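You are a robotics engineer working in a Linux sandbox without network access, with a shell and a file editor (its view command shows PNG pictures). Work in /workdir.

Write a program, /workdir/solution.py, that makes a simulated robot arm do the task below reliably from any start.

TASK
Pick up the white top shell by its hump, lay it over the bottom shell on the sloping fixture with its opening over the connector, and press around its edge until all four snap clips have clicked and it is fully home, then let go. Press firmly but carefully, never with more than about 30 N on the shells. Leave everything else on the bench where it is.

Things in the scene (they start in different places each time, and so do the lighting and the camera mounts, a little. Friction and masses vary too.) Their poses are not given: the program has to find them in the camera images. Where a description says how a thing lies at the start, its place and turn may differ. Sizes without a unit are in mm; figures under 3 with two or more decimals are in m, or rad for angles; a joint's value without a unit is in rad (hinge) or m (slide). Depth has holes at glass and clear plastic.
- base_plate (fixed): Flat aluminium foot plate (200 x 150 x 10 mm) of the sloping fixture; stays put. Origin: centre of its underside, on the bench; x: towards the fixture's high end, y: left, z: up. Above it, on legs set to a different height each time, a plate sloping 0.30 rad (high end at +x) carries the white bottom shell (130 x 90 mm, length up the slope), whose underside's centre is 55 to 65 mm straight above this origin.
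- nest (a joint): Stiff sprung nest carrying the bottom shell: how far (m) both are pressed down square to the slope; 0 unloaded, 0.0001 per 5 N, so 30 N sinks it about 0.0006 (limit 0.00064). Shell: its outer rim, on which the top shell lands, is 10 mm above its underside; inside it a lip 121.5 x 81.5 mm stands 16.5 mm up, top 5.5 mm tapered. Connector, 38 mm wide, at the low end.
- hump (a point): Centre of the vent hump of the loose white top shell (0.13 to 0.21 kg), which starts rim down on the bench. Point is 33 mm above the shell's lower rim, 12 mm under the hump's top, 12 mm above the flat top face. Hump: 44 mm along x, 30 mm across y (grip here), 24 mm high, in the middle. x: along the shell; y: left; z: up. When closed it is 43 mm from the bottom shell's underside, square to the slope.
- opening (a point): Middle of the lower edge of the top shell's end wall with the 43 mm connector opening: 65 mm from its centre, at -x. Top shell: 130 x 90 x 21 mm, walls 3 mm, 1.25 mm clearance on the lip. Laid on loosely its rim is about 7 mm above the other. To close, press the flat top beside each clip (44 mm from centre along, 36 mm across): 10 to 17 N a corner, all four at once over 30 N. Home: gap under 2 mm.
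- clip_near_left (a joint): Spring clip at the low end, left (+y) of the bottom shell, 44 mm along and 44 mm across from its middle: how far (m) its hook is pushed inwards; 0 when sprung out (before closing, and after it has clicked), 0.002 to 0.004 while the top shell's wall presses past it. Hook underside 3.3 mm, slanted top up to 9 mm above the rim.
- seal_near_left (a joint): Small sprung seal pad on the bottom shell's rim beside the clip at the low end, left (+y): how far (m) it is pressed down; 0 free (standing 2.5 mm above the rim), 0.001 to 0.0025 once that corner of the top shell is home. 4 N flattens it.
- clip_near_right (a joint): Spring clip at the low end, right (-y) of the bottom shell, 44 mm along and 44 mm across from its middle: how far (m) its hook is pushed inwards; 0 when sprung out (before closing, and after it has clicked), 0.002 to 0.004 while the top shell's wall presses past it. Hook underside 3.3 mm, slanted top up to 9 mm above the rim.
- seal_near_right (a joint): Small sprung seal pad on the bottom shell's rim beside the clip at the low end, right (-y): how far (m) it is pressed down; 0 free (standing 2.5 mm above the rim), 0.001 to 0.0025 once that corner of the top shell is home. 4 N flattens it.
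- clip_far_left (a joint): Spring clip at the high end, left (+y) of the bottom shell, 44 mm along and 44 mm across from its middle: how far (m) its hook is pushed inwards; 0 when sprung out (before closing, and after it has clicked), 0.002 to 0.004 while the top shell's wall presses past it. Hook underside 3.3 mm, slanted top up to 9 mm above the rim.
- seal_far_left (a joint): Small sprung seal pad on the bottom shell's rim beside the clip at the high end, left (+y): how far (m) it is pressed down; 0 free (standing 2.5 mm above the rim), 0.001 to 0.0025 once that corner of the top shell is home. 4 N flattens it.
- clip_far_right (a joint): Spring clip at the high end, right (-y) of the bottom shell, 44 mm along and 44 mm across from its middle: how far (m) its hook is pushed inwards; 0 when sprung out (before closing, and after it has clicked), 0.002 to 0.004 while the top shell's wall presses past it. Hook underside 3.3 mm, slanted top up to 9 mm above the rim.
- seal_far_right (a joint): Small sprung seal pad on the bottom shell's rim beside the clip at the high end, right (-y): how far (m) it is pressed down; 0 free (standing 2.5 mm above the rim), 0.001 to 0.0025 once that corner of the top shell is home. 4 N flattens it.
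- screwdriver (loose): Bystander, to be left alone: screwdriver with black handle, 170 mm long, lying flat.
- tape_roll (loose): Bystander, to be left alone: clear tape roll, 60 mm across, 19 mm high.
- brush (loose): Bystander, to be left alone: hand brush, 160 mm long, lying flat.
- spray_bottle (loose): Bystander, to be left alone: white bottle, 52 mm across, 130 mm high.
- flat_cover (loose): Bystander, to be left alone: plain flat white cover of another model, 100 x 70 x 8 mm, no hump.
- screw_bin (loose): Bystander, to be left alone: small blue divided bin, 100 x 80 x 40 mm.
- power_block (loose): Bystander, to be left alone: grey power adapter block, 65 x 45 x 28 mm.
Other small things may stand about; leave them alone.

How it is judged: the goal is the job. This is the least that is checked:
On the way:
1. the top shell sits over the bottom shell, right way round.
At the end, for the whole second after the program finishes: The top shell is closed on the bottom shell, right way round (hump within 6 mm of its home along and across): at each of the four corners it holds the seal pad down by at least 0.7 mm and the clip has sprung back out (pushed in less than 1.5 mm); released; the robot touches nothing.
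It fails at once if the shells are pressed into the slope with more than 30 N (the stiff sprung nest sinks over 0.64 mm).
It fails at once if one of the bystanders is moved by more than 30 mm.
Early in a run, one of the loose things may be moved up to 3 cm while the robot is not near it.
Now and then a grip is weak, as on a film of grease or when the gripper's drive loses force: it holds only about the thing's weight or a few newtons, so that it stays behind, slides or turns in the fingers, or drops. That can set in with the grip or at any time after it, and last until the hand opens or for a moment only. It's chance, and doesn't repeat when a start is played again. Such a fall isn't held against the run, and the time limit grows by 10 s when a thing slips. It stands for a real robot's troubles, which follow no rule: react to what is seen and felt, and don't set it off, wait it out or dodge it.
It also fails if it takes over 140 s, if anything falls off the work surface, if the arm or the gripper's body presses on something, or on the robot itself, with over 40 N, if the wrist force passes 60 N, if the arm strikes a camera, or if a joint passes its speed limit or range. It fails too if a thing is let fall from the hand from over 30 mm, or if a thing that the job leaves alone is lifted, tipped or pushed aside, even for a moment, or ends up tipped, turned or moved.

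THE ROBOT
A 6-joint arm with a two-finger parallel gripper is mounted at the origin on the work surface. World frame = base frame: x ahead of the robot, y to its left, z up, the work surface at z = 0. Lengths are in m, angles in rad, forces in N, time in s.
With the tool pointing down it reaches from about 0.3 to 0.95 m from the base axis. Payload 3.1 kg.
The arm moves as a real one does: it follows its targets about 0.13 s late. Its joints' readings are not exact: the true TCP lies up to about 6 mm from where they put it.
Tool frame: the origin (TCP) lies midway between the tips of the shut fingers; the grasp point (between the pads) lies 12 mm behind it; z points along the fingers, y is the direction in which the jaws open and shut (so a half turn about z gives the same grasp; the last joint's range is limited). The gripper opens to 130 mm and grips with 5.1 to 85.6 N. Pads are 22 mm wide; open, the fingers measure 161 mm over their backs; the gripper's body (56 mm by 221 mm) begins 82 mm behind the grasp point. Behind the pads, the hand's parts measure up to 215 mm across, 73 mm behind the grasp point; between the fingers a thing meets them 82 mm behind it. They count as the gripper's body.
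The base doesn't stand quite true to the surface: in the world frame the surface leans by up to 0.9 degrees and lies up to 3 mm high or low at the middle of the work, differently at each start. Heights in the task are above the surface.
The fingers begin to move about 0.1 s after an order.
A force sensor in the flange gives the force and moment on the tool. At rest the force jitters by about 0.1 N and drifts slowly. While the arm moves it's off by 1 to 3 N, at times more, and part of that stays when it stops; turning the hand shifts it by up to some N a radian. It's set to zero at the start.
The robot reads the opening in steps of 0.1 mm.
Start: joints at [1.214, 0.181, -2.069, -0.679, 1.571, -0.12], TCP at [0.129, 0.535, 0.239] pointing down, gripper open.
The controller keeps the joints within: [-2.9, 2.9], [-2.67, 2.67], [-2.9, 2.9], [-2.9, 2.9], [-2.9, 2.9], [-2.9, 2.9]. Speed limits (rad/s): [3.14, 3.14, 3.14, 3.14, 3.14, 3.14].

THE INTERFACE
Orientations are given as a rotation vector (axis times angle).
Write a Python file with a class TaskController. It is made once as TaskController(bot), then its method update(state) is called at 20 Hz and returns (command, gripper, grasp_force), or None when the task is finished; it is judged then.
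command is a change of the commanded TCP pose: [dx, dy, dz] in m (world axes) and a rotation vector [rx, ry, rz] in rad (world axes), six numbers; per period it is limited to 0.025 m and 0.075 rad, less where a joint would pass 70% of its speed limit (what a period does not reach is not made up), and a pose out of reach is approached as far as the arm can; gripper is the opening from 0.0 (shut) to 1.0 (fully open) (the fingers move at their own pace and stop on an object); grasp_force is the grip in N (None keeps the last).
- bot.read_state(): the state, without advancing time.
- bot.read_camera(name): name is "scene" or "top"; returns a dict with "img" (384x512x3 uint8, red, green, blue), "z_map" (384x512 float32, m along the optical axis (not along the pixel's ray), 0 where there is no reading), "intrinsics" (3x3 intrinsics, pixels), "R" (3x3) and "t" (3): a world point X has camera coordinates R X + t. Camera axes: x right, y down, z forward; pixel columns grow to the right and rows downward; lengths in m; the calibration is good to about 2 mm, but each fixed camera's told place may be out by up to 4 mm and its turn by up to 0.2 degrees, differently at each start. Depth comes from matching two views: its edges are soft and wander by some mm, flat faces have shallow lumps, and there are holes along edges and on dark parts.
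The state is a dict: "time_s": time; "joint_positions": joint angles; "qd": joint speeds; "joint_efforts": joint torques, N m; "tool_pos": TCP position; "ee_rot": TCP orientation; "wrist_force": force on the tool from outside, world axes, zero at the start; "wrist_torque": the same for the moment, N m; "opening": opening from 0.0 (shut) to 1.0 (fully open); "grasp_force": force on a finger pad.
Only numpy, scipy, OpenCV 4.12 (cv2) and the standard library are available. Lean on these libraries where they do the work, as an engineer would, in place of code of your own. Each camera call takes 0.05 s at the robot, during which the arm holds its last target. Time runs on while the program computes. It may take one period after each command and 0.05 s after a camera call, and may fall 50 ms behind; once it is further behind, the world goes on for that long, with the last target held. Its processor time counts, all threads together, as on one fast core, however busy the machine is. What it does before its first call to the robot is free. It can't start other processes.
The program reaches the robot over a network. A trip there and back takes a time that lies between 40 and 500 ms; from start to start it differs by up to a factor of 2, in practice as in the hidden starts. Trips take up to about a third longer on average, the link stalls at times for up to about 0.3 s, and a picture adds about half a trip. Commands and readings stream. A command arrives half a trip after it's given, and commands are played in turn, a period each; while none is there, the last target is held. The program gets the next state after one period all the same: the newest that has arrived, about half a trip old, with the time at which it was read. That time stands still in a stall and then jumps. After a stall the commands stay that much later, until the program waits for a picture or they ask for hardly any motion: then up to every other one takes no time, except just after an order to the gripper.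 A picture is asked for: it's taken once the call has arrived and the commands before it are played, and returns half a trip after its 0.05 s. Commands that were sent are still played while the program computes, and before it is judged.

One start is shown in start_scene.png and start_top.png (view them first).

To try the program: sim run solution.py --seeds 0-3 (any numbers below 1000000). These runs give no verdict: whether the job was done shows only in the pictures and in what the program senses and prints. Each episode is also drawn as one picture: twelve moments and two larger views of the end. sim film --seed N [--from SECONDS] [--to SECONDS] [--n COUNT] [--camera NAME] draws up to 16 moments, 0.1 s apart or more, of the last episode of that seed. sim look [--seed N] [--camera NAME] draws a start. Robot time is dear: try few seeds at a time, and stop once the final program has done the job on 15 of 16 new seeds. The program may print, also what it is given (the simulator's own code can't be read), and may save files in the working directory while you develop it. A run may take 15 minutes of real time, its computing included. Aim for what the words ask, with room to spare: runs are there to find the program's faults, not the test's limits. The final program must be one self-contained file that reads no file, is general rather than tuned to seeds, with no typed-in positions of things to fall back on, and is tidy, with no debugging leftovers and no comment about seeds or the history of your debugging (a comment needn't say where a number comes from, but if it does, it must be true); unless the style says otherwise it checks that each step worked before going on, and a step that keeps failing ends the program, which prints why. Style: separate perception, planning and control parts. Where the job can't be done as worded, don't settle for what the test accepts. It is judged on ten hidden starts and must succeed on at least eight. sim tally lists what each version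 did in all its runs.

View /workdir/start_scene.png

View /workdir/start_top.png

```bash
cd /workdir; ls -la; sim --help; sim run --help; sim film --help; sim look --help; nproc; python3 -V
```

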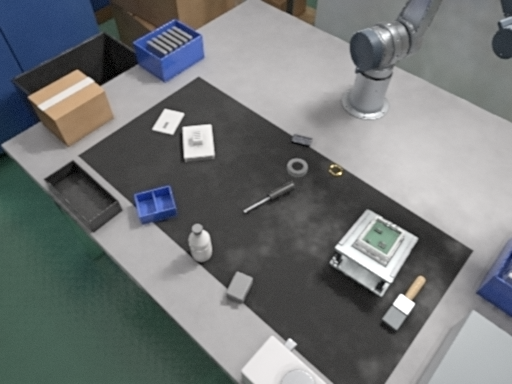

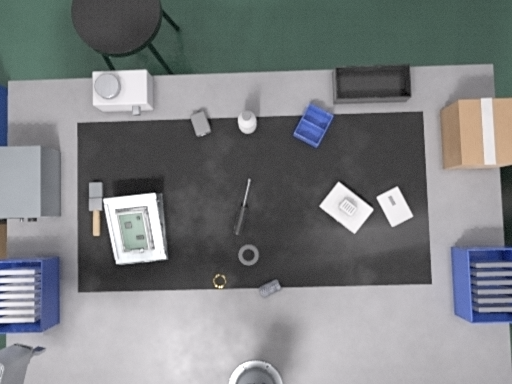

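```text
total 520
drwxr-xr-x  3 agent agent   4096 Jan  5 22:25 .
drwxr-xr-x 23 root  root    4096 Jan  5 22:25 ..
drwxr-xr-x  2 agent agent   4096 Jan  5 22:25 pics
-rw-r--r--  1 agent agent 264116 Jan  1  1970 start_scene.png
-rw-r--r--  1 agent agent 250994 Jan  1  1970 start_top.png
usage: sim [-h] {run,look,film,tally} ...

positional arguments:
  {run,look,film,tally}

options:
  -h, --help            show this help message and exit
usage: sim run [-h] [--seeds SEEDS] [--film] program

positional arguments:
  program

options:
  -h, --help     show this help message and exit
  --seeds SEEDS
  --film
usage: sim film [-h] [--seed SEED] [--from START] [--to STOP] [--n N]
                [--camera CAMERA]

options:
  -h, --help       show this help message and exit
  --seed SEED
  --from START
  --to STOP
  --n N
  --camera CAMERA
usage: sim look [-h] [--seed SEED] [--camera CAMERA]

options:
  -h, --help       show this help message and exit
  --seed SEED
  --camera CAMERA
4
Python 3.13.15
```

```bash
cd /workdir; mkdir -p data; cat > grab.py <<'E'
import numpy as np, pickle, time, os
class TaskController:
    def __init__(s,bot):
        s.bot=bot
    def update(s,st):
        print(st)
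        d={'top':[],'scene':[]}
        for i in range(4):
            for c in d:
                d[c].append(s.bot.read_camera(c)); print(s.bot.read_state()['time_s'],end=' ')
        print(d['top'][0]['t'])
        pickle.dump(d,open('data/g_%d.pkl'%(abs(d['top'][0]['t'][0])*1e6),'wb'))
        return None
E
sim run grab.py --seeds 0-7; ls -lart data pics
```

```text
seed 0: ran (5.99 s)
  peaks (forces smoothed over 0.04 s; joint_speed as a share of its limit): {'wrist_N': 0.34, 'joint_speed': 0.0}
  printed:
    {'time_s': 0.0, 'joint_positions': array([ 1.21408859,  0.18486271, -2.07347347, -0.67682392,  1.57217926,
           -0.12008608]), 'qd': array([-2.65527208e-04,  1.40489240e-03, -5.77382353e-03,  7.37695165e-04,
           -2.27010376e-03, -8.89015579e-05]), 'joint_efforts': array([-1.88300879e+00, -2.21978183e+01,  1.44722524e+01, -4.33771738e+00,
            8.50601476e-02,  2.53565901e-03]), 'tool_pos': array([0.12768734, 0.53239596, 0.23390711]), 'ee_rot': array([ 2.46464651,  1.94095404, -0.01548463]), 'wrist_force': array([0., 0., 0.]), 'wrist_torque': array([-6.34503825e-05, -8.92767152e-04,  5.40044135e-04]), 'grasp_force': 0.0, 'opening': 1.000276115968707}
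    0.3917 1.0083 1.5667 2.1667 2.7417 3.3333 3.9167 4.525 [-0.02149247  0.58849809  1.1825116 ]
seed 1: ran (5.67 s)
  peaks (forces smoothed over 0.04 s; joint_speed as a share of its limit): {'wrist_N': 0.31, 'joint_speed': 0.0}
  printed:
    {'time_s': 0.0, 'joint_positions': array([ 1.21539967,  0.1848528 , -2.0734692 , -0.67683832,  1.57341154,
           -0.12005917]), 'qd': array([-0.00104313,  0.00312182, -0.00478722,  0.00167261,  0.00255173,
            0.00228569]), 'joint_efforts': array([-2.71139630e-01, -2.19307610e+01,  1.45828441e+01, -4.35076049e+00,
           -4.62492283e-02,  5.92462014e-03]), 'tool_pos': array([0.12670855, 0.53267308, 0.23391775]), 'ee_rot': array([ 2.46423485,  1.94318156, -0.01645374]), 'wrist_force': array([0., 0., 0.]), 'wrist_torque': array([0.01034768, 0.00689805, 0.00389912]), 'grasp_force': 0.0, 'opening': 1.000276115968707}
    0.3583 0.95 1.4667 2.0417 2.5667 3.1 3.6417 4.2083 [-7.16827683e-04  5.87083702e-01  1.20465222e+00]
seed 2: ran (5.03 s)
  peaks (forces smoothed over 0.04 s; joint_speed as a share of its limit): {'wrist_N': 0.02, 'joint_speed': 0.0}
  printed:
    {'time_s': 0.0, 'joint_positions': array([ 1.21374551,  0.1808094 , -2.0693853 , -0.67669908,  1.57199333,
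           -0.12008283]), 'qd': array([-0.00087022, -0.00125767,  0.00241949,  0.00115684,  0.0013003 ,
           -0.00225961]), 'joint_efforts': array([ 3.10356726e-02, -2.68360474e+01,  1.83083753e+01, -4.43162276e+00,
            8.01544421e-02, -4.62211976e-03]), 'tool_pos': array([0.12857515, 0.53411229, 0.23796704]), 'ee_rot': array([ 2.46815621,  1.9430372 , -0.00459888]), 'wrist_force': array([0., 0., 0.]), 'wrist_torque': array([-0.00015885,  0.00150329,  0.00113362]), 'grasp_force': 0.0, 'opening': 1.000276115968707}
    0.3167 0.7417 1.25 1.7083 2.2167 2.6833 3.1417 3.5917 [-0.03402669  0.5893276   1.20087366]
seed 3: ran (4.59 s)
  peaks (forces smoothed over 0.04 s; joint_speed as a share of its limit): {'wrist_N': 0.05, 'joint_speed': 0.0}
  printed:
    {'time_s': 0.0, 'joint_positions': array([ 1.21239174,  0.18080763, -2.07346828, -0.6767986 ,  1.56812381,
           -0.12014302]), 'qd': array([-1.21547072e-03,  1.43496347e-03,  7.62577323e-05,  1.51636703e-03,
           -1.89703611e-04, -1.51949254e-03]), 'joint_efforts': array([ 3.08867330e-01, -2.67666489e+01,  1.45253461e+01, -4.36419267e+00,
            1.55028536e-01, -8.93752865e-04]), 'tool_pos': array([0.12952651, 0.53184886, 0.23610923]), 'ee_rot': array([ 2.46517552,  1.93813041, -0.00677523]), 'wrist_force': array([0., 0., 0.]), 'wrist_torque': array([-0.00814615,  0.00127591,  0.00621002]), 'grasp_force': 0.0, 'opening': 1.000276115968707}
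    0.2917 0.7 1.0917 1.4917 1.9083 2.35 2.7583 3.175 [-0.01028727  0.56689918  1.20983709]
seed 4: ran (6.07 s)
  peaks (forces smoothed over 0.04 s; joint_speed as a share of its limit): {'wrist_N': 0.02, 'joint_speed': 0.0}
  printed:
    {'time_s': 0.0, 'joint_positions': array([ 1.21539361,  0.18080749, -2.07346639, -0.67680307,  1.5735402 ,
           -0.12006921]), 'qd': array([-0.0001454 ,  0.0006458 , -0.00103943, -0.00104779, -0.00107466,
            0.00069942]), 'joint_efforts': array([-1.88938543e-01, -2.63786723e+01,  1.46495942e+01, -4.38641271e+00,
            6.53526689e-02, -3.48990244e-03]), 'tool_pos': array([0.12668782, 0.53269823, 0.23611106]), 'ee_rot': array([ 2.46597155,  1.94456864, -0.01119102]), 'wrist_force': array([0., 0., 0.]), 'wrist_torque': array([ 0.00144506, -0.00270275,  0.01264755]), 'grasp_force': 0.0, 'opening': 1.000276115968707}
    0.4083 0.975 1.5417 2.1333 2.6667 3.2333 3.8333 4.5833 [-0.01275437  0.59242397  1.20789911]
seed 5: ran (5.46 s)
  peaks (forces smoothed over 0.04 s; joint_speed as a share of its limit): {'wrist_N': 0.02, 'joint_speed': 0.0}
  printed:
    {'time_s': 0.0, 'joint_positions': array([ 1.21415408,  0.18080633, -2.07346289, -0.67680108,  1.57330894,
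           -0.12008507]), 'qd': array([-1.06185659e-03,  2.95787737e-03, -1.49304704e-03, -2.57790291e-03,
            6.14949223e-04, -4.19610522e-05]), 'joint_efforts': array([-1.87949191e+00, -2.68442797e+01,  1.44871354e+01, -4.36103626e+00,
            6.96179964e-02,  2.96626350e-03]), 'tool_pos': array([0.12740143, 0.53252211, 0.23611278]), 'ee_rot': array([ 2.46701007,  1.9429423 , -0.01099901]), 'wrist_force': array([0., 0., 0.]), 'wrist_torque': array([-0.01217188, -0.00428099, -0.00103843]), 'grasp_force': 0.0, 'opening': 1.000276115968707}
    0.3333 0.8583 1.3917 1.925 2.425 2.975 3.4917 4.0 [-0.01365033  0.57671943  1.1964723 ]
seed 6: ran (6.52 s)
  peaks (forces smoothed over 0.04 s; joint_speed as a share of its limit): {'wrist_N': 0.02, 'joint_speed': 0.0}
  printed:
    {'time_s': 0.0, 'joint_positions': array([ 1.21385438,  0.18080718, -2.06938621, -0.67670432,  1.57349758,
           -0.12006435]), 'qd': array([-0.00153764,  0.00253481,  0.00065918, -0.00138996, -0.00098384,
            0.00084458]), 'joint_efforts': array([ -2.11440966, -26.5324444 ,  18.4412654 ,  -4.43792846,
             0.05614293,  -0.04857721]), 'tool_pos': array([0.1281725 , 0.53425569, 0.23796954]), 'ee_rot': array([-2.46765564, -1.94281975,  0.0058177 ]), 'wrist_force': array([0., 0., 0.]), 'wrist_torque': array([ 0.0015055 , -0.00814562,  0.0056167 ]), 'grasp_force': 0.0, 'opening': 1.000276115968707}
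    0.4583 0.95 1.7417 2.3917 3.0333 3.6917 4.3417 5.0083 [-0.0338726   0.59065873  1.21188517]
seed 7: ran (7.24 s)
  peaks (forces smoothed over 0.04 s; joint_speed as a share of its limit): {'wrist_N': 0.02, 'joint_speed': 0.0}
  printed:
    {'time_s': 0.0, 'joint_positions': array([ 1.21241411,  0.18080947, -2.06938662, -0.67678593,  1.56857213,
           -0.12008988]), 'qd': array([-9.62480767e-04,  6.48915895e-05,  2.87695099e-04, -2.74216299e-04,
            2.57541938e-03, -1.68434598e-03]), 'joint_efforts': array([ 1.20977503e-01, -2.69168185e+01,  1.82669316e+01, -4.41717941e+00,
           -5.11143140e-03, -8.86970404e-03]), 'tool_pos': array([0.13007719, 0.53366643, 0.23798327]), 'ee_rot': array([ 2.46717833e+00,  1.93963161e+00, -1.69205547e-03]), 'wrist_force': array([0., 0., 0.]), 'wrist_torque': array([ 0.009599  , -0.00334581, -0.00886279]), 'grasp_force': 0.0, 'opening': 1.000276115968707}
    0.475 1.225 1.9333 2.75 3.4333 4.2 4.9583 5.7167 [-0.01679412  0.58290081  1.17865359]
8 run
pics:
total 8
drwxr-xr-x 2 agent agent 4096 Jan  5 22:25 .
drwxr-xr-x 4 agent agent 4096 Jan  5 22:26 ..

data:
total 86056
drwxr-xr-x 4 agent agent     4096 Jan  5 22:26 ..
-rw-r--r-- 1 agent agent 11013247 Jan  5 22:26 g_10287.pkl
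-rw-r--r-- 1 agent agent 11013247 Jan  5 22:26 g_34026.pkl
-rw-r--r-- 1 agent agent 11013247 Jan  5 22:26 g_716.pkl
-rw-r--r-- 1 agent agent 11013247 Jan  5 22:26 g_21492.pkl
-rw-r--r-- 1 agent agent 11013247 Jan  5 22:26 g_13650.pkl
-rw-r--r-- 1 agent agent 11013247 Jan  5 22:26 g_12754.pkl
-rw-r--r-- 1 agent agent 11013247 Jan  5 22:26 g_33872.pkl
drwxr-xr-x 2 agent agent     4096 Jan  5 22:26 .
-rw-r--r-- 1 agent agent 11013247 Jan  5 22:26 g_16794.pkl
```

```bash
cd /workdir; i=0; for n in 21492 716 34026 10287 12754 13650 33872 16794; do mv data/g_$n.pkl data/s$i.pkl; i=$((i+1)); done
python3 -c "import matplotlib; print(matplotlib.__version__)"
cat > u.py <<'E'
import numpy as np, pickle, cv2
np.set_printoptions(precision=4,suppress=True,linewidth=160)
def load(i): return pickle.load(open(f'data/s{i}.pkl','rb'))
def cloud(c,z=None):
    z=c['z_map'] if z is None else z
    K=c['intrinsics']; v,u=np.mgrid[:384,:512]
    P=np.stack([(u-K[0,2])/K[0,0]*z,(v-K[1,2])/K[1,1]*z,z],-1)
    return (P-c['t'])@c['R']
E
python3 -c "
from u import *
for c in ['top','scene']:
    d=load(0)[c]; print(d[0]['intrinsics'],d[0]['R'],-d[0]['R'].T@d[0]['t'])
    a,b=d[0]['z_map'],d[1]['z_map']; m=(a>0)&(b>0); print(m.mean(),np.percentile(abs(a-b)[m],[50,68,95]), np.std(d[0]['img']*1.-d[1]['img']))
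    ims=[load(i)[c][0]['img'][...,::-1] for i in range(8)]; ims.append(ims[0]*0)
    cv2.imwrite(f'pics/all_{c}.png',np.vstack([np.hstack(ims[i:i+3]) for i in (0,3,6)]))
"
```

View /workdir/pics/all_top.png

View /workdir/pics/all_scene.png

```text
[[412.1634   0.     251.6235]
 [  0.     412.1634 191.1034]
 [  0.       0.       1.    ]] [[-0.0059 -1.     -0.006 ]
 [-0.9975  0.0063 -0.07  ]
 [ 0.07    0.0056 -0.9975]] [ 0.5041 -0.0318  1.2207]
0.9680582682291666 [0.0028 0.0042 0.0103] 2.895143141484318
[[419.0591   0.     249.0196]
 [  0.     419.0591 187.5578]
 [  0.       0.       1.    ]] [[-0.6687  0.7435  0.0127]
 [ 0.6054  0.5543 -0.5712]
 [-0.4317 -0.3742 -0.8207]] [1.0774 0.4304 1.0393]
0.9605865478515625 [0.003  0.0047 0.0119] 2.225499458148177
Traceback (most recent call last):
  File "<string>", line 1, in <module>
    import matplotlib; print(matplotlib.__version__)
    ^^^^^^^^^^^^^^^^^
ModuleNotFoundError: No module named 'matplotlib'
```

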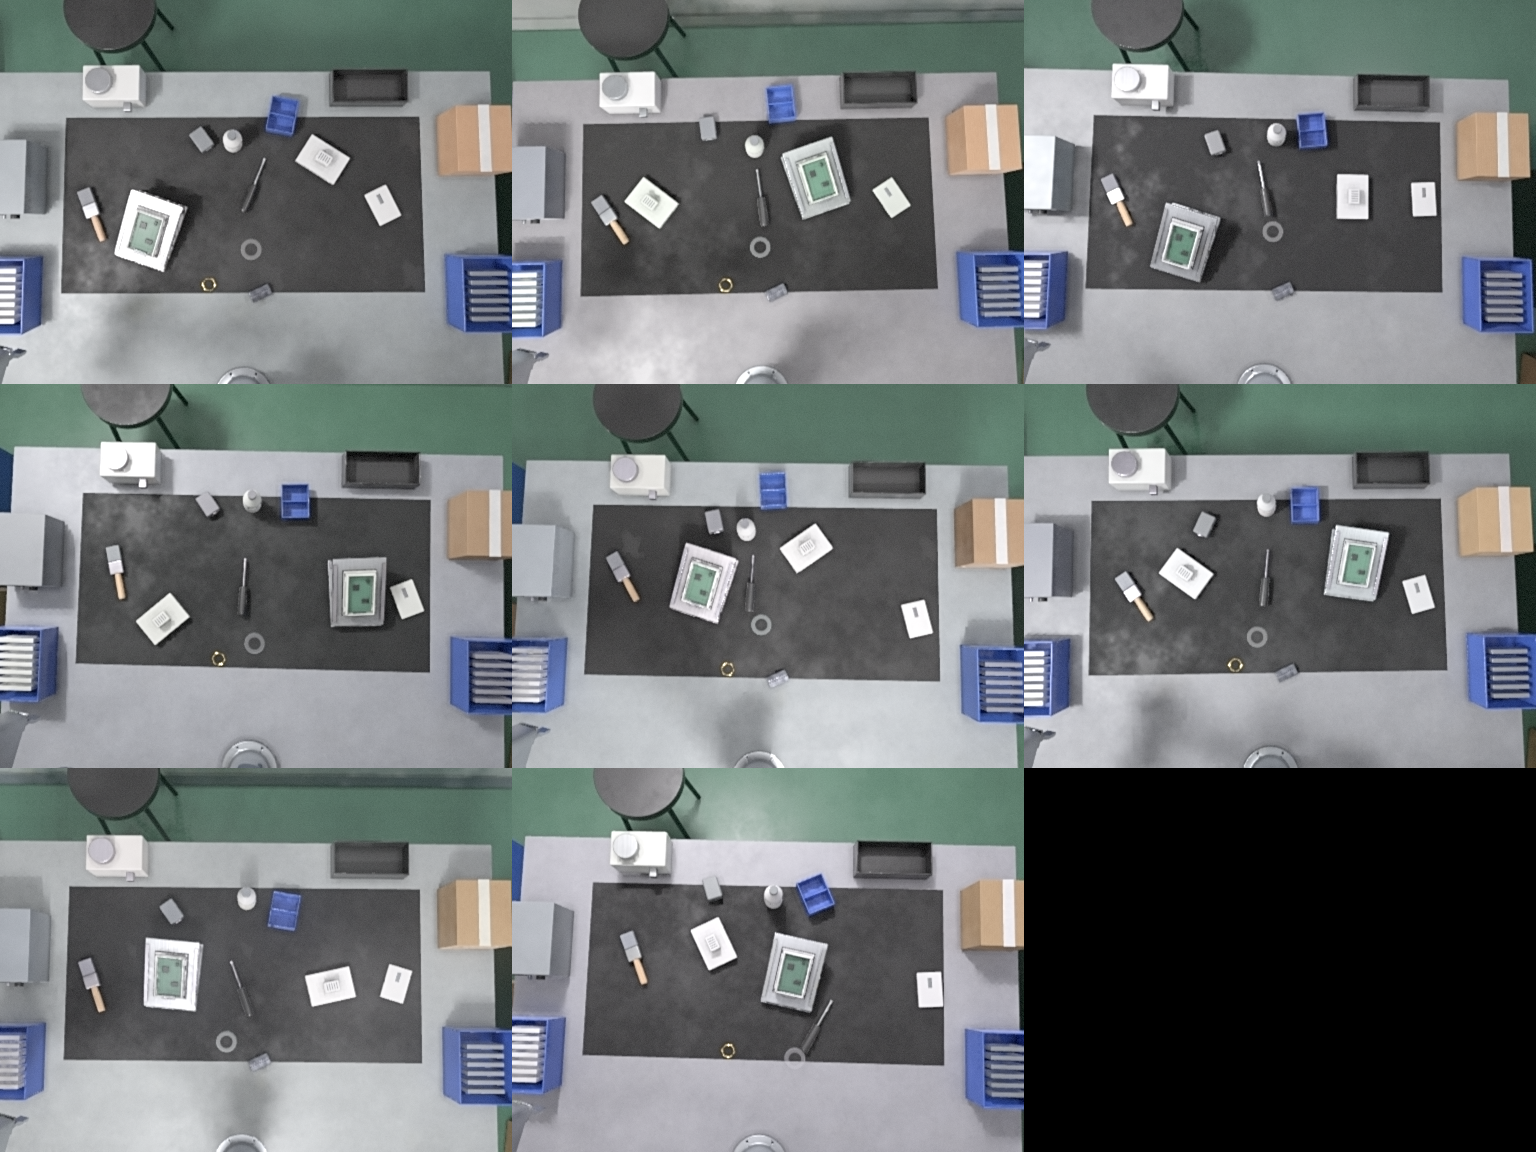

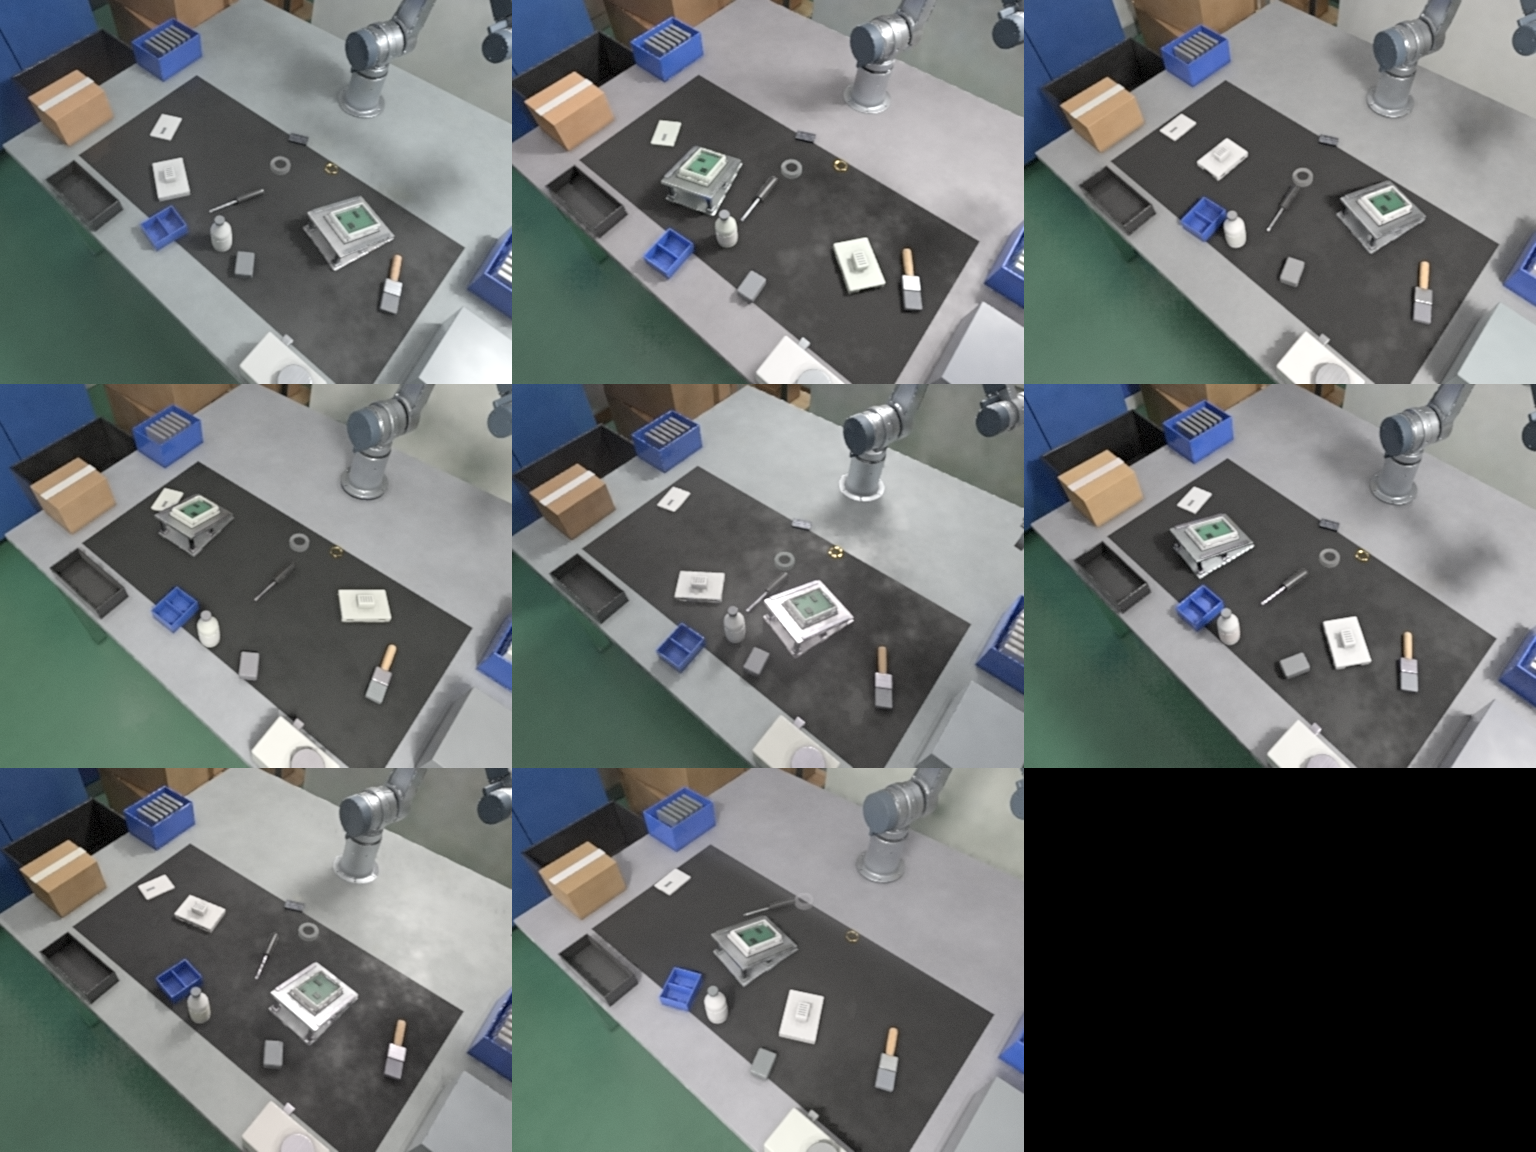

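```bash
cd /workdir; cat > z.py <<'E'
from u import *
sh=[(322,159),(139,202),(329,197),(162,234),(294,164),(162,189),(330,218),(201,176)]
fx=[(147,231),(305,181),(158,245),(359,210),(188,201),(334,181),(170,208),(282,208)]
for nm,L,r in (('sh',sh,38),('fx',fx,48)):
  rows=[]
  for i in range(8):
    d=load(i); t=d['top'][0]; P=np.median(cloud(t)[L[i][1]-2:L[i][1]+3,L[i][0]-2:L[i][0]+3].reshape(-1,3),0); print(P)
    row=[]
    for c in ('top','scene'):
        f=d[c][0]; p=f['intrinsics']@(f['R']@(P-[0,0,.02])+f['t']); u,v=(p[:2]/p[2]).astype(int)
        im=np.mean([x['img'] for x in d[c]],0)[v-r:v+r,u-r:u+r,::-1].astype(np.uint8)
        row.append(cv2.resize(im,(400,400),interpolation=cv2.INTER_CUBIC))
    rows.append(np.hstack(row))
  cv2.imwrite(f'pics/{nm}.png',np.vstack([np.hstack(rows[i:i+2]) for i in range(0,8,2)]))
E
python3 z.py
```

View /workdir/pics/sh.png

View /workdir/pics/fx.png

```text
[ 0.6778 -0.2285  0.0425]
[0.5603 0.3153 0.0419]
[ 0.5747 -0.2517  0.0423]
[0.4346 0.2603 0.0421]
[ 0.6725 -0.1292  0.0437]
[0.5847 0.2361 0.045 ]
[ 0.5149 -0.2523  0.0533]
[0.6215 0.1466 0.0449]
[0.4754 0.2663 0.0719]
[ 0.6097 -0.1656  0.0664]
[0.4299 0.237  0.0731]
[ 0.5172 -0.3032  0.0715]
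[0.558  0.1759 0.0732]
[ 0.5988 -0.2569  0.0648]
[0.538  0.2006 0.0834]
[ 0.5339 -0.088   0.0708]
```

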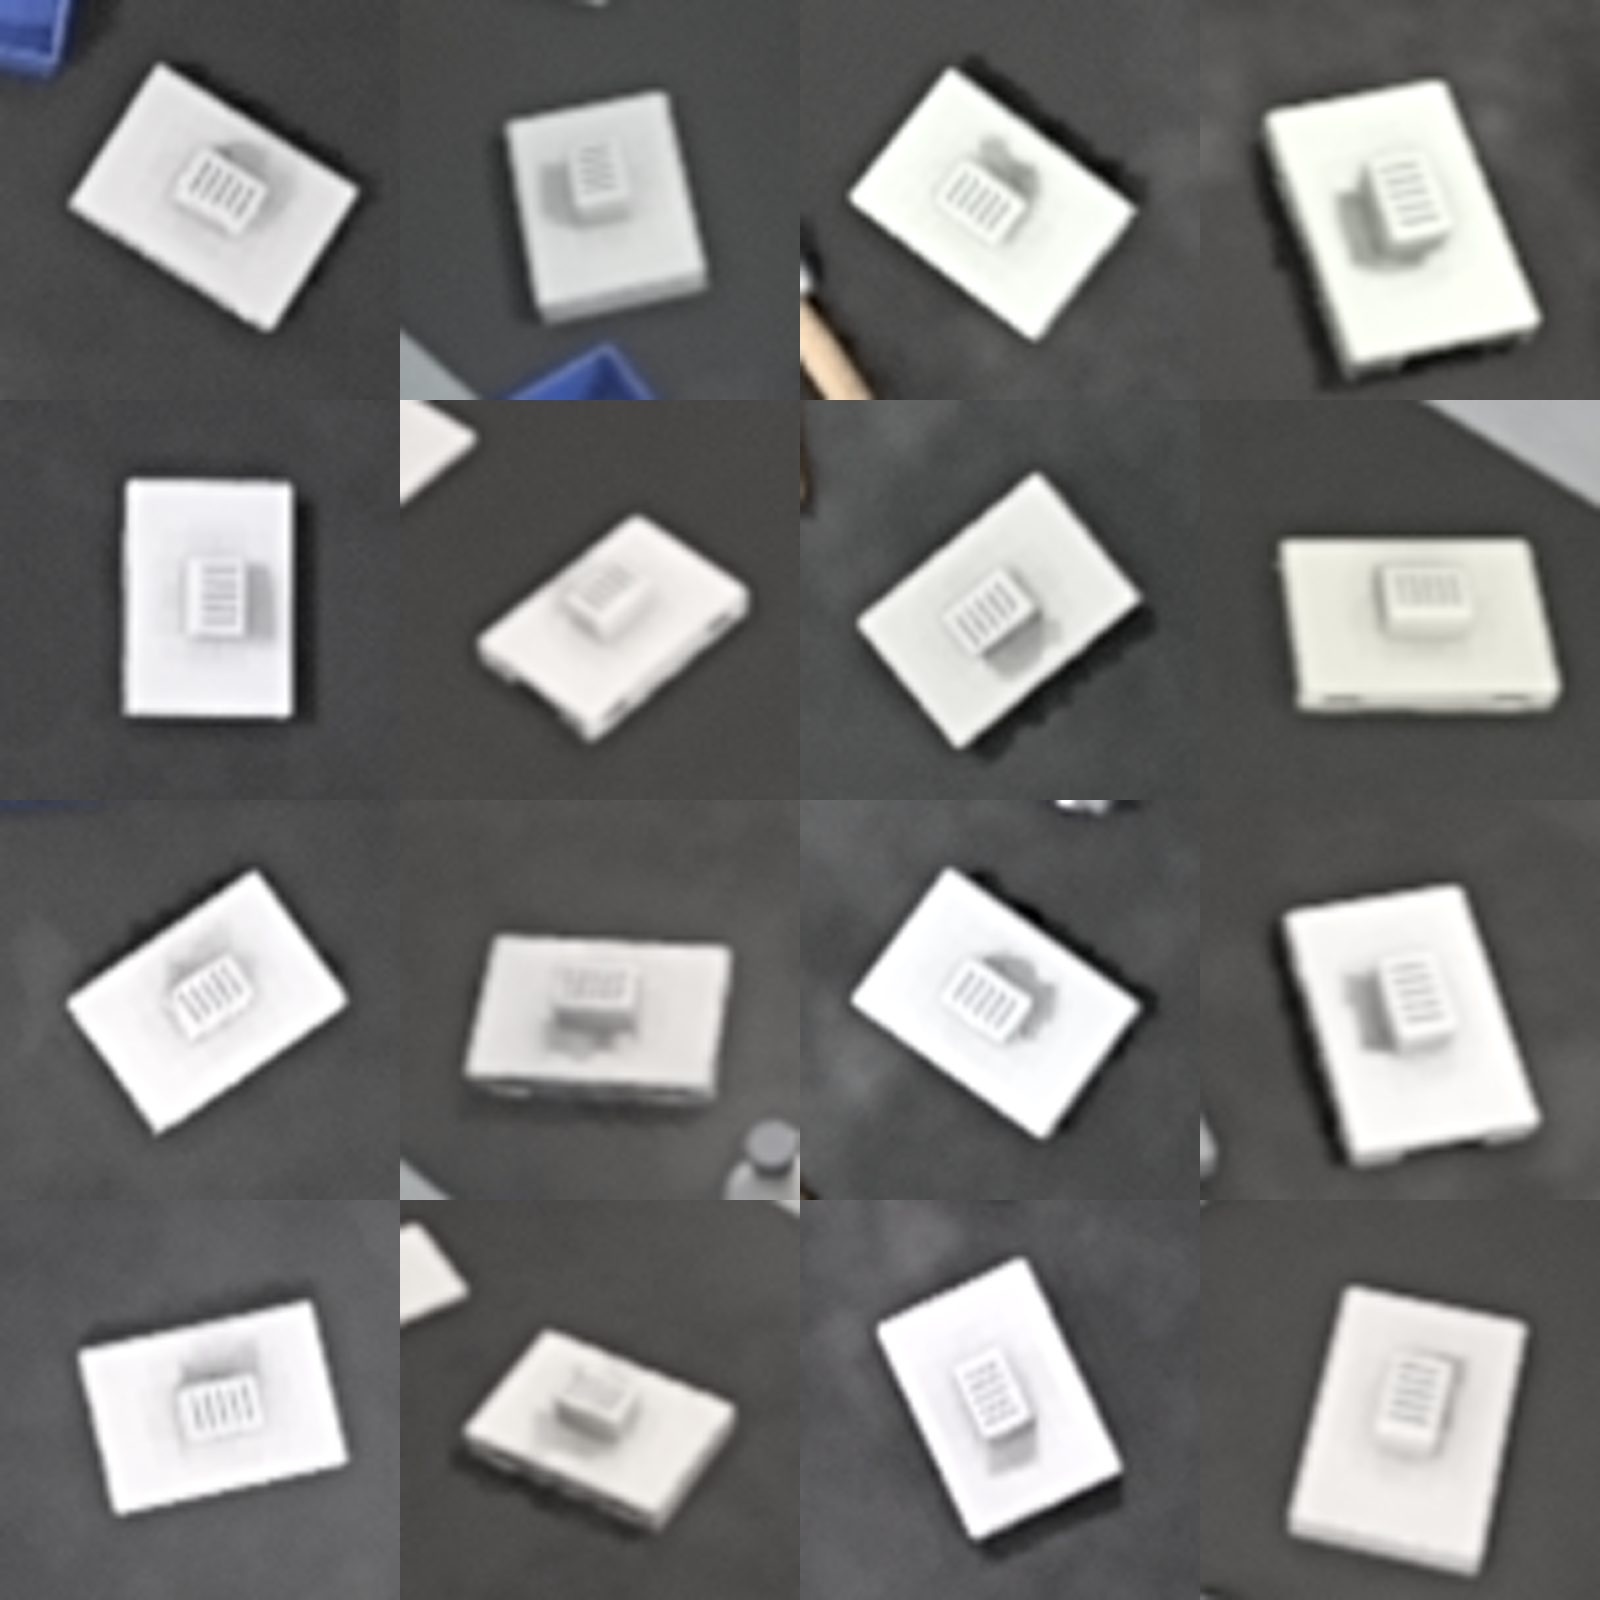

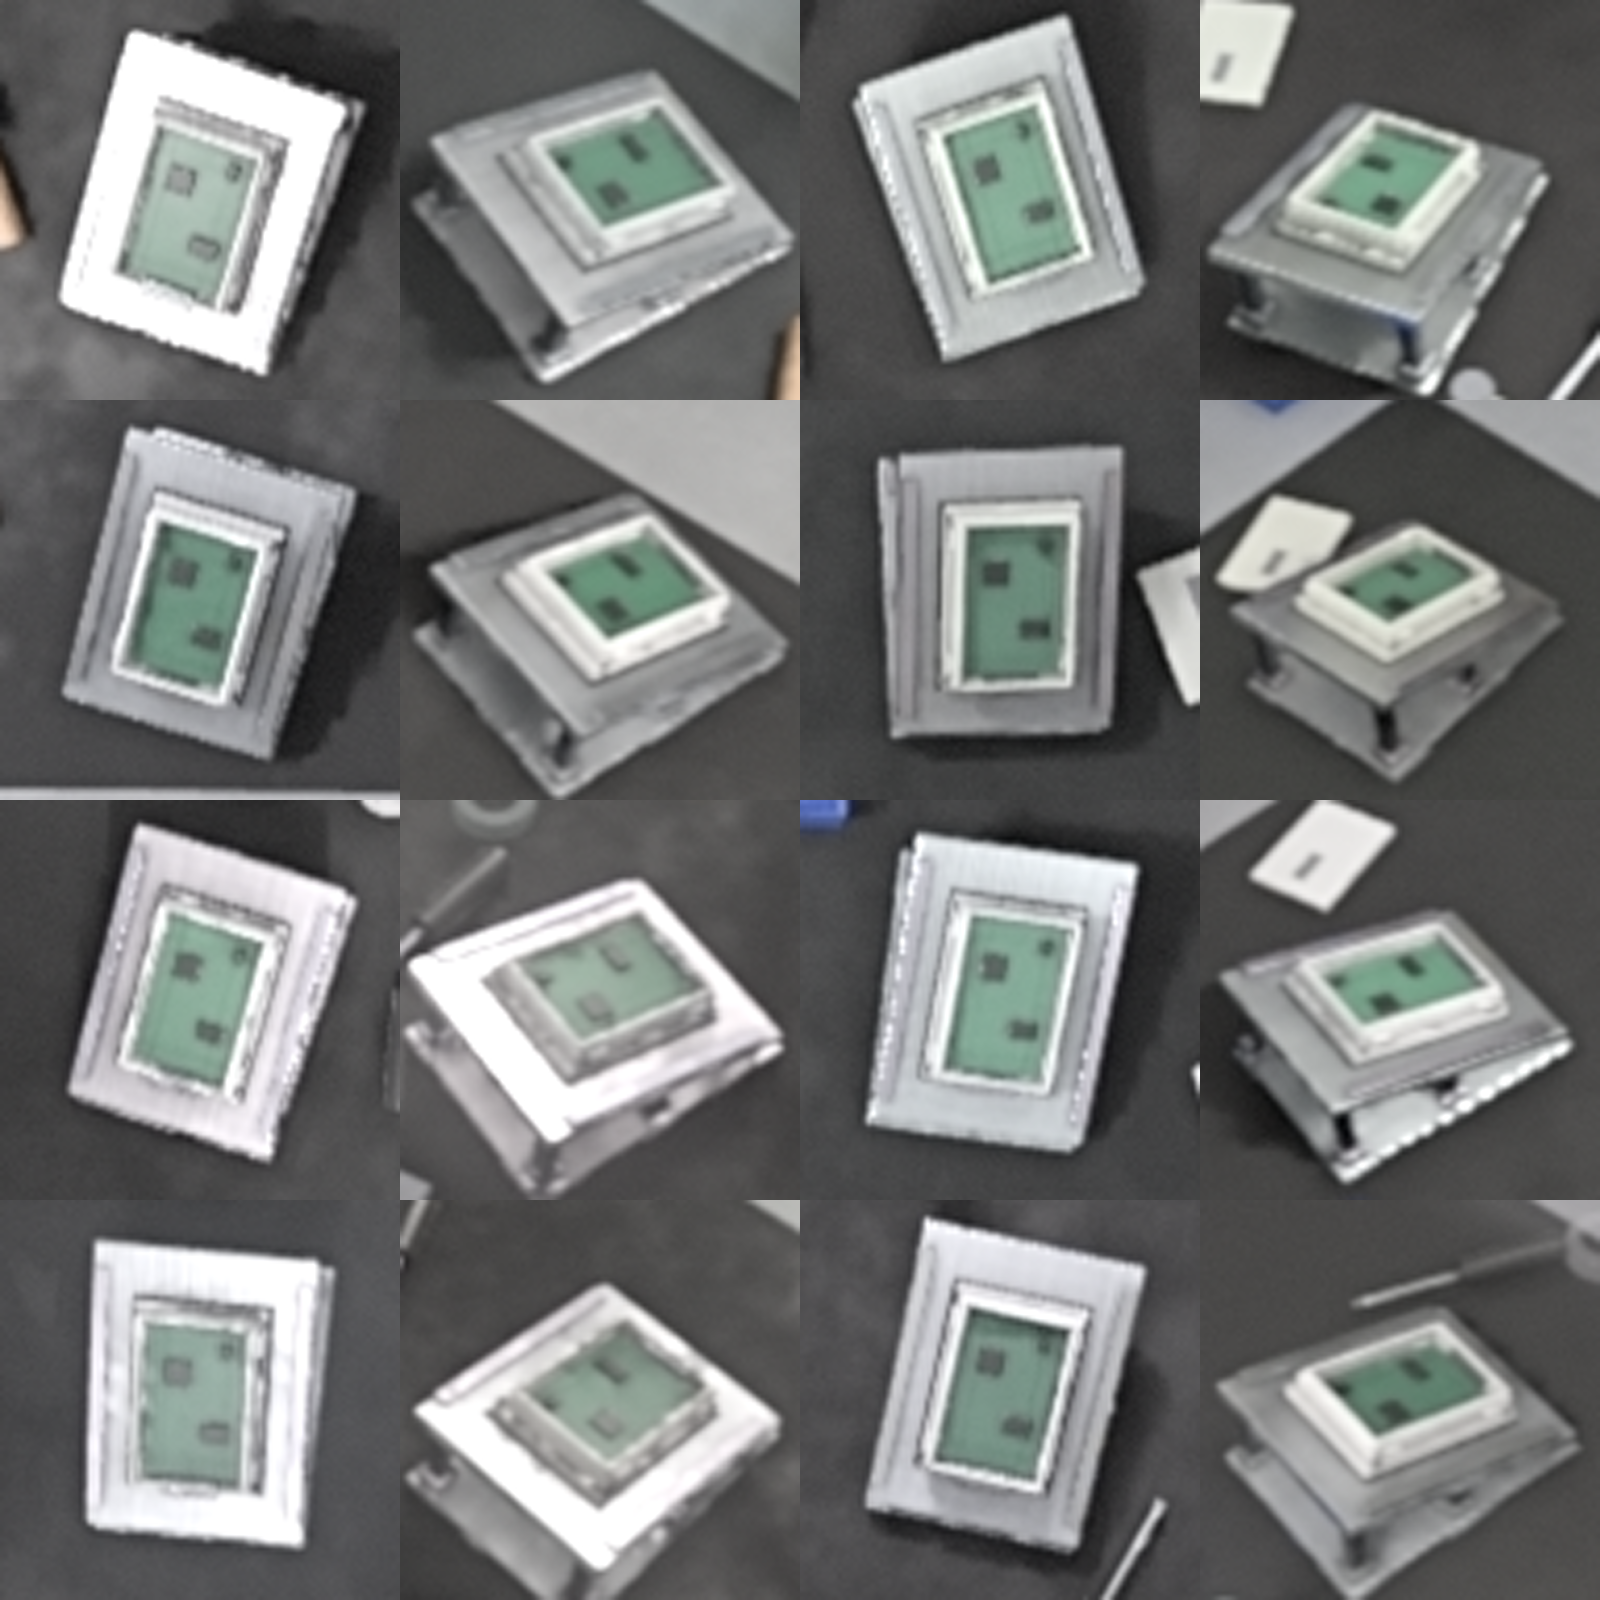

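```bash
cd /workdir; sim look --seed 2; sim look --seed 2 --camera foo; cat > z2.py <<'E'
from u import *
import warnings; warnings.simplefilter('ignore')
ims=[]
for i in range(8):
  d=load(i)
  for c in ('top','scene'):
    f=d[c][0]; z=np.nanmean([np.where(x['z_map']>0,x['z_map'],np.nan) for x in d[c]],0); P=cloud(f,z)
    m=(P[...,0]>.25)&(P[...,0]<.85)&(abs(P[...,1])<.5)&(abs(P[...,2])<.025)
    Q=P[m]; k=np.ones(len(Q),bool); A=np.c_[Q[:,0]-.55,Q[:,1],np.ones(len(Q))]
    for t in (.01,.006,.005,.005):
        w=np.linalg.lstsq(A[k],Q[k,2],rcond=None)[0]; r=Q[:,2]-A@w; k=abs(r)<t
    print(i,c,w,r[k].std(),f['intrinsics'][[0,0,1],[0,2,2]],-f['R'].T@f['t'])
    h=P[...,2]-(w[0]*(P[...,0]-.55)+w[1]*P[...,1]+w[2])
    im=cv2.applyColorMap(np.clip(np.nan_to_num(h+.01)/.12*255,0,255).astype(np.uint8),cv2.COLORMAP_TURBO); im[np.isnan(h)]=0
    if i in(0,4): ims.append(cv2.resize(im,None,fx=1.6,fy=1.6,interpolation=0))
cv2.imwrite('pics/d.png',np.vstack([np.hstack(ims[:2]),np.hstack(ims[2:])]))
E
python3 z2.py; ls pics
```

View /workdir/pics/d.png

```text
picture: /workdir/pics/look_1.png
0 top [0.0002 0.0094 0.001 ] 0.0016332531179467898 [412.1634 251.6235 191.1034] [ 0.5041 -0.0318  1.2207]
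0 scene [-0.0037  0.0109  0.0071] 0.0015713563567293447 [419.0591 249.0196 187.5578] [1.0774 0.4304 1.0393]
1 top [-0.0134  0.0029 -0.0027] 0.0016565479661166923 [412.1634 251.6235 191.1034] [ 0.5042 -0.0108  1.2416]
1 scene [-0.0119  0.0013 -0.0033] 0.0015285500124343984 [419.0591 249.0196 187.5578] [1.0914 0.4179 0.9898]
2 top [0.0055 0.0102 0.0006] 0.0016575644726013472 [412.1634 251.6235 191.1034] [ 0.4951 -0.0068  1.2431]
2 scene [ 0.0028  0.0138 -0.0081] 0.0015829454738373549 [419.0591 249.0196 187.5578] [1.0944 0.433  1.0263]
3 top [ 0.0145  0.002  -0.0009] 0.0016536085071857363 [412.1634 251.6235 191.1034] [ 0.4932 -0.0162  1.2417]
3 scene [ 0.0167  0.0028 -0.0012] 0.0015397603580311959 [419.0591 249.0196 187.5578] [1.0804 0.4233 1.0291]
4 top [-0.0096 -0.003   0.0013] 0.0016458274919390306 [412.1634 251.6235 191.1034] [ 0.5004 -0.0213  1.2487]
4 scene [-0.0101 -0.0015  0.008 ] 0.001571727007971794 [419.0591 249.0196 187.5578] [1.1024 0.4561 1.017 ]
5 top [-0.0005  0.0133 -0.002 ] 0.0016297430501621814 [412.1634 251.6235 191.1034] [ 0.498  -0.0152  1.2313]
5 scene [-0.0025  0.012   0.002 ] 0.0015401554523253775 [419.0591 249.0196 187.5578] [1.0828 0.4124 1.0243]
6 top [-0.0106 -0.0009  0.007 ] 0.0016401821804358028 [412.1634 251.6235 191.1034] [ 0.5389 -0.029   1.2359]
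6 scene [-0.0098  0.0019  0.0032] 0.0015587274967667549 [419.0591 249.0196 187.5578] [1.0893 0.4289 1.024 ]
7 top [0.0093 0.0113 0.0013] 0.0016349807918108385 [412.1634 251.6235 191.1034] [ 0.4774 -0.0351  1.2248]
7 scene [0.0046 0.0126 0.0051] 0.001487733668453151 [419.0591 249.0196 187.5578] [1.0649 0.408  1.0053]
all_scene.png
all_top.png
d.png
fx.png
look_1.png
sh.png
refused: cameras: scene, top
```

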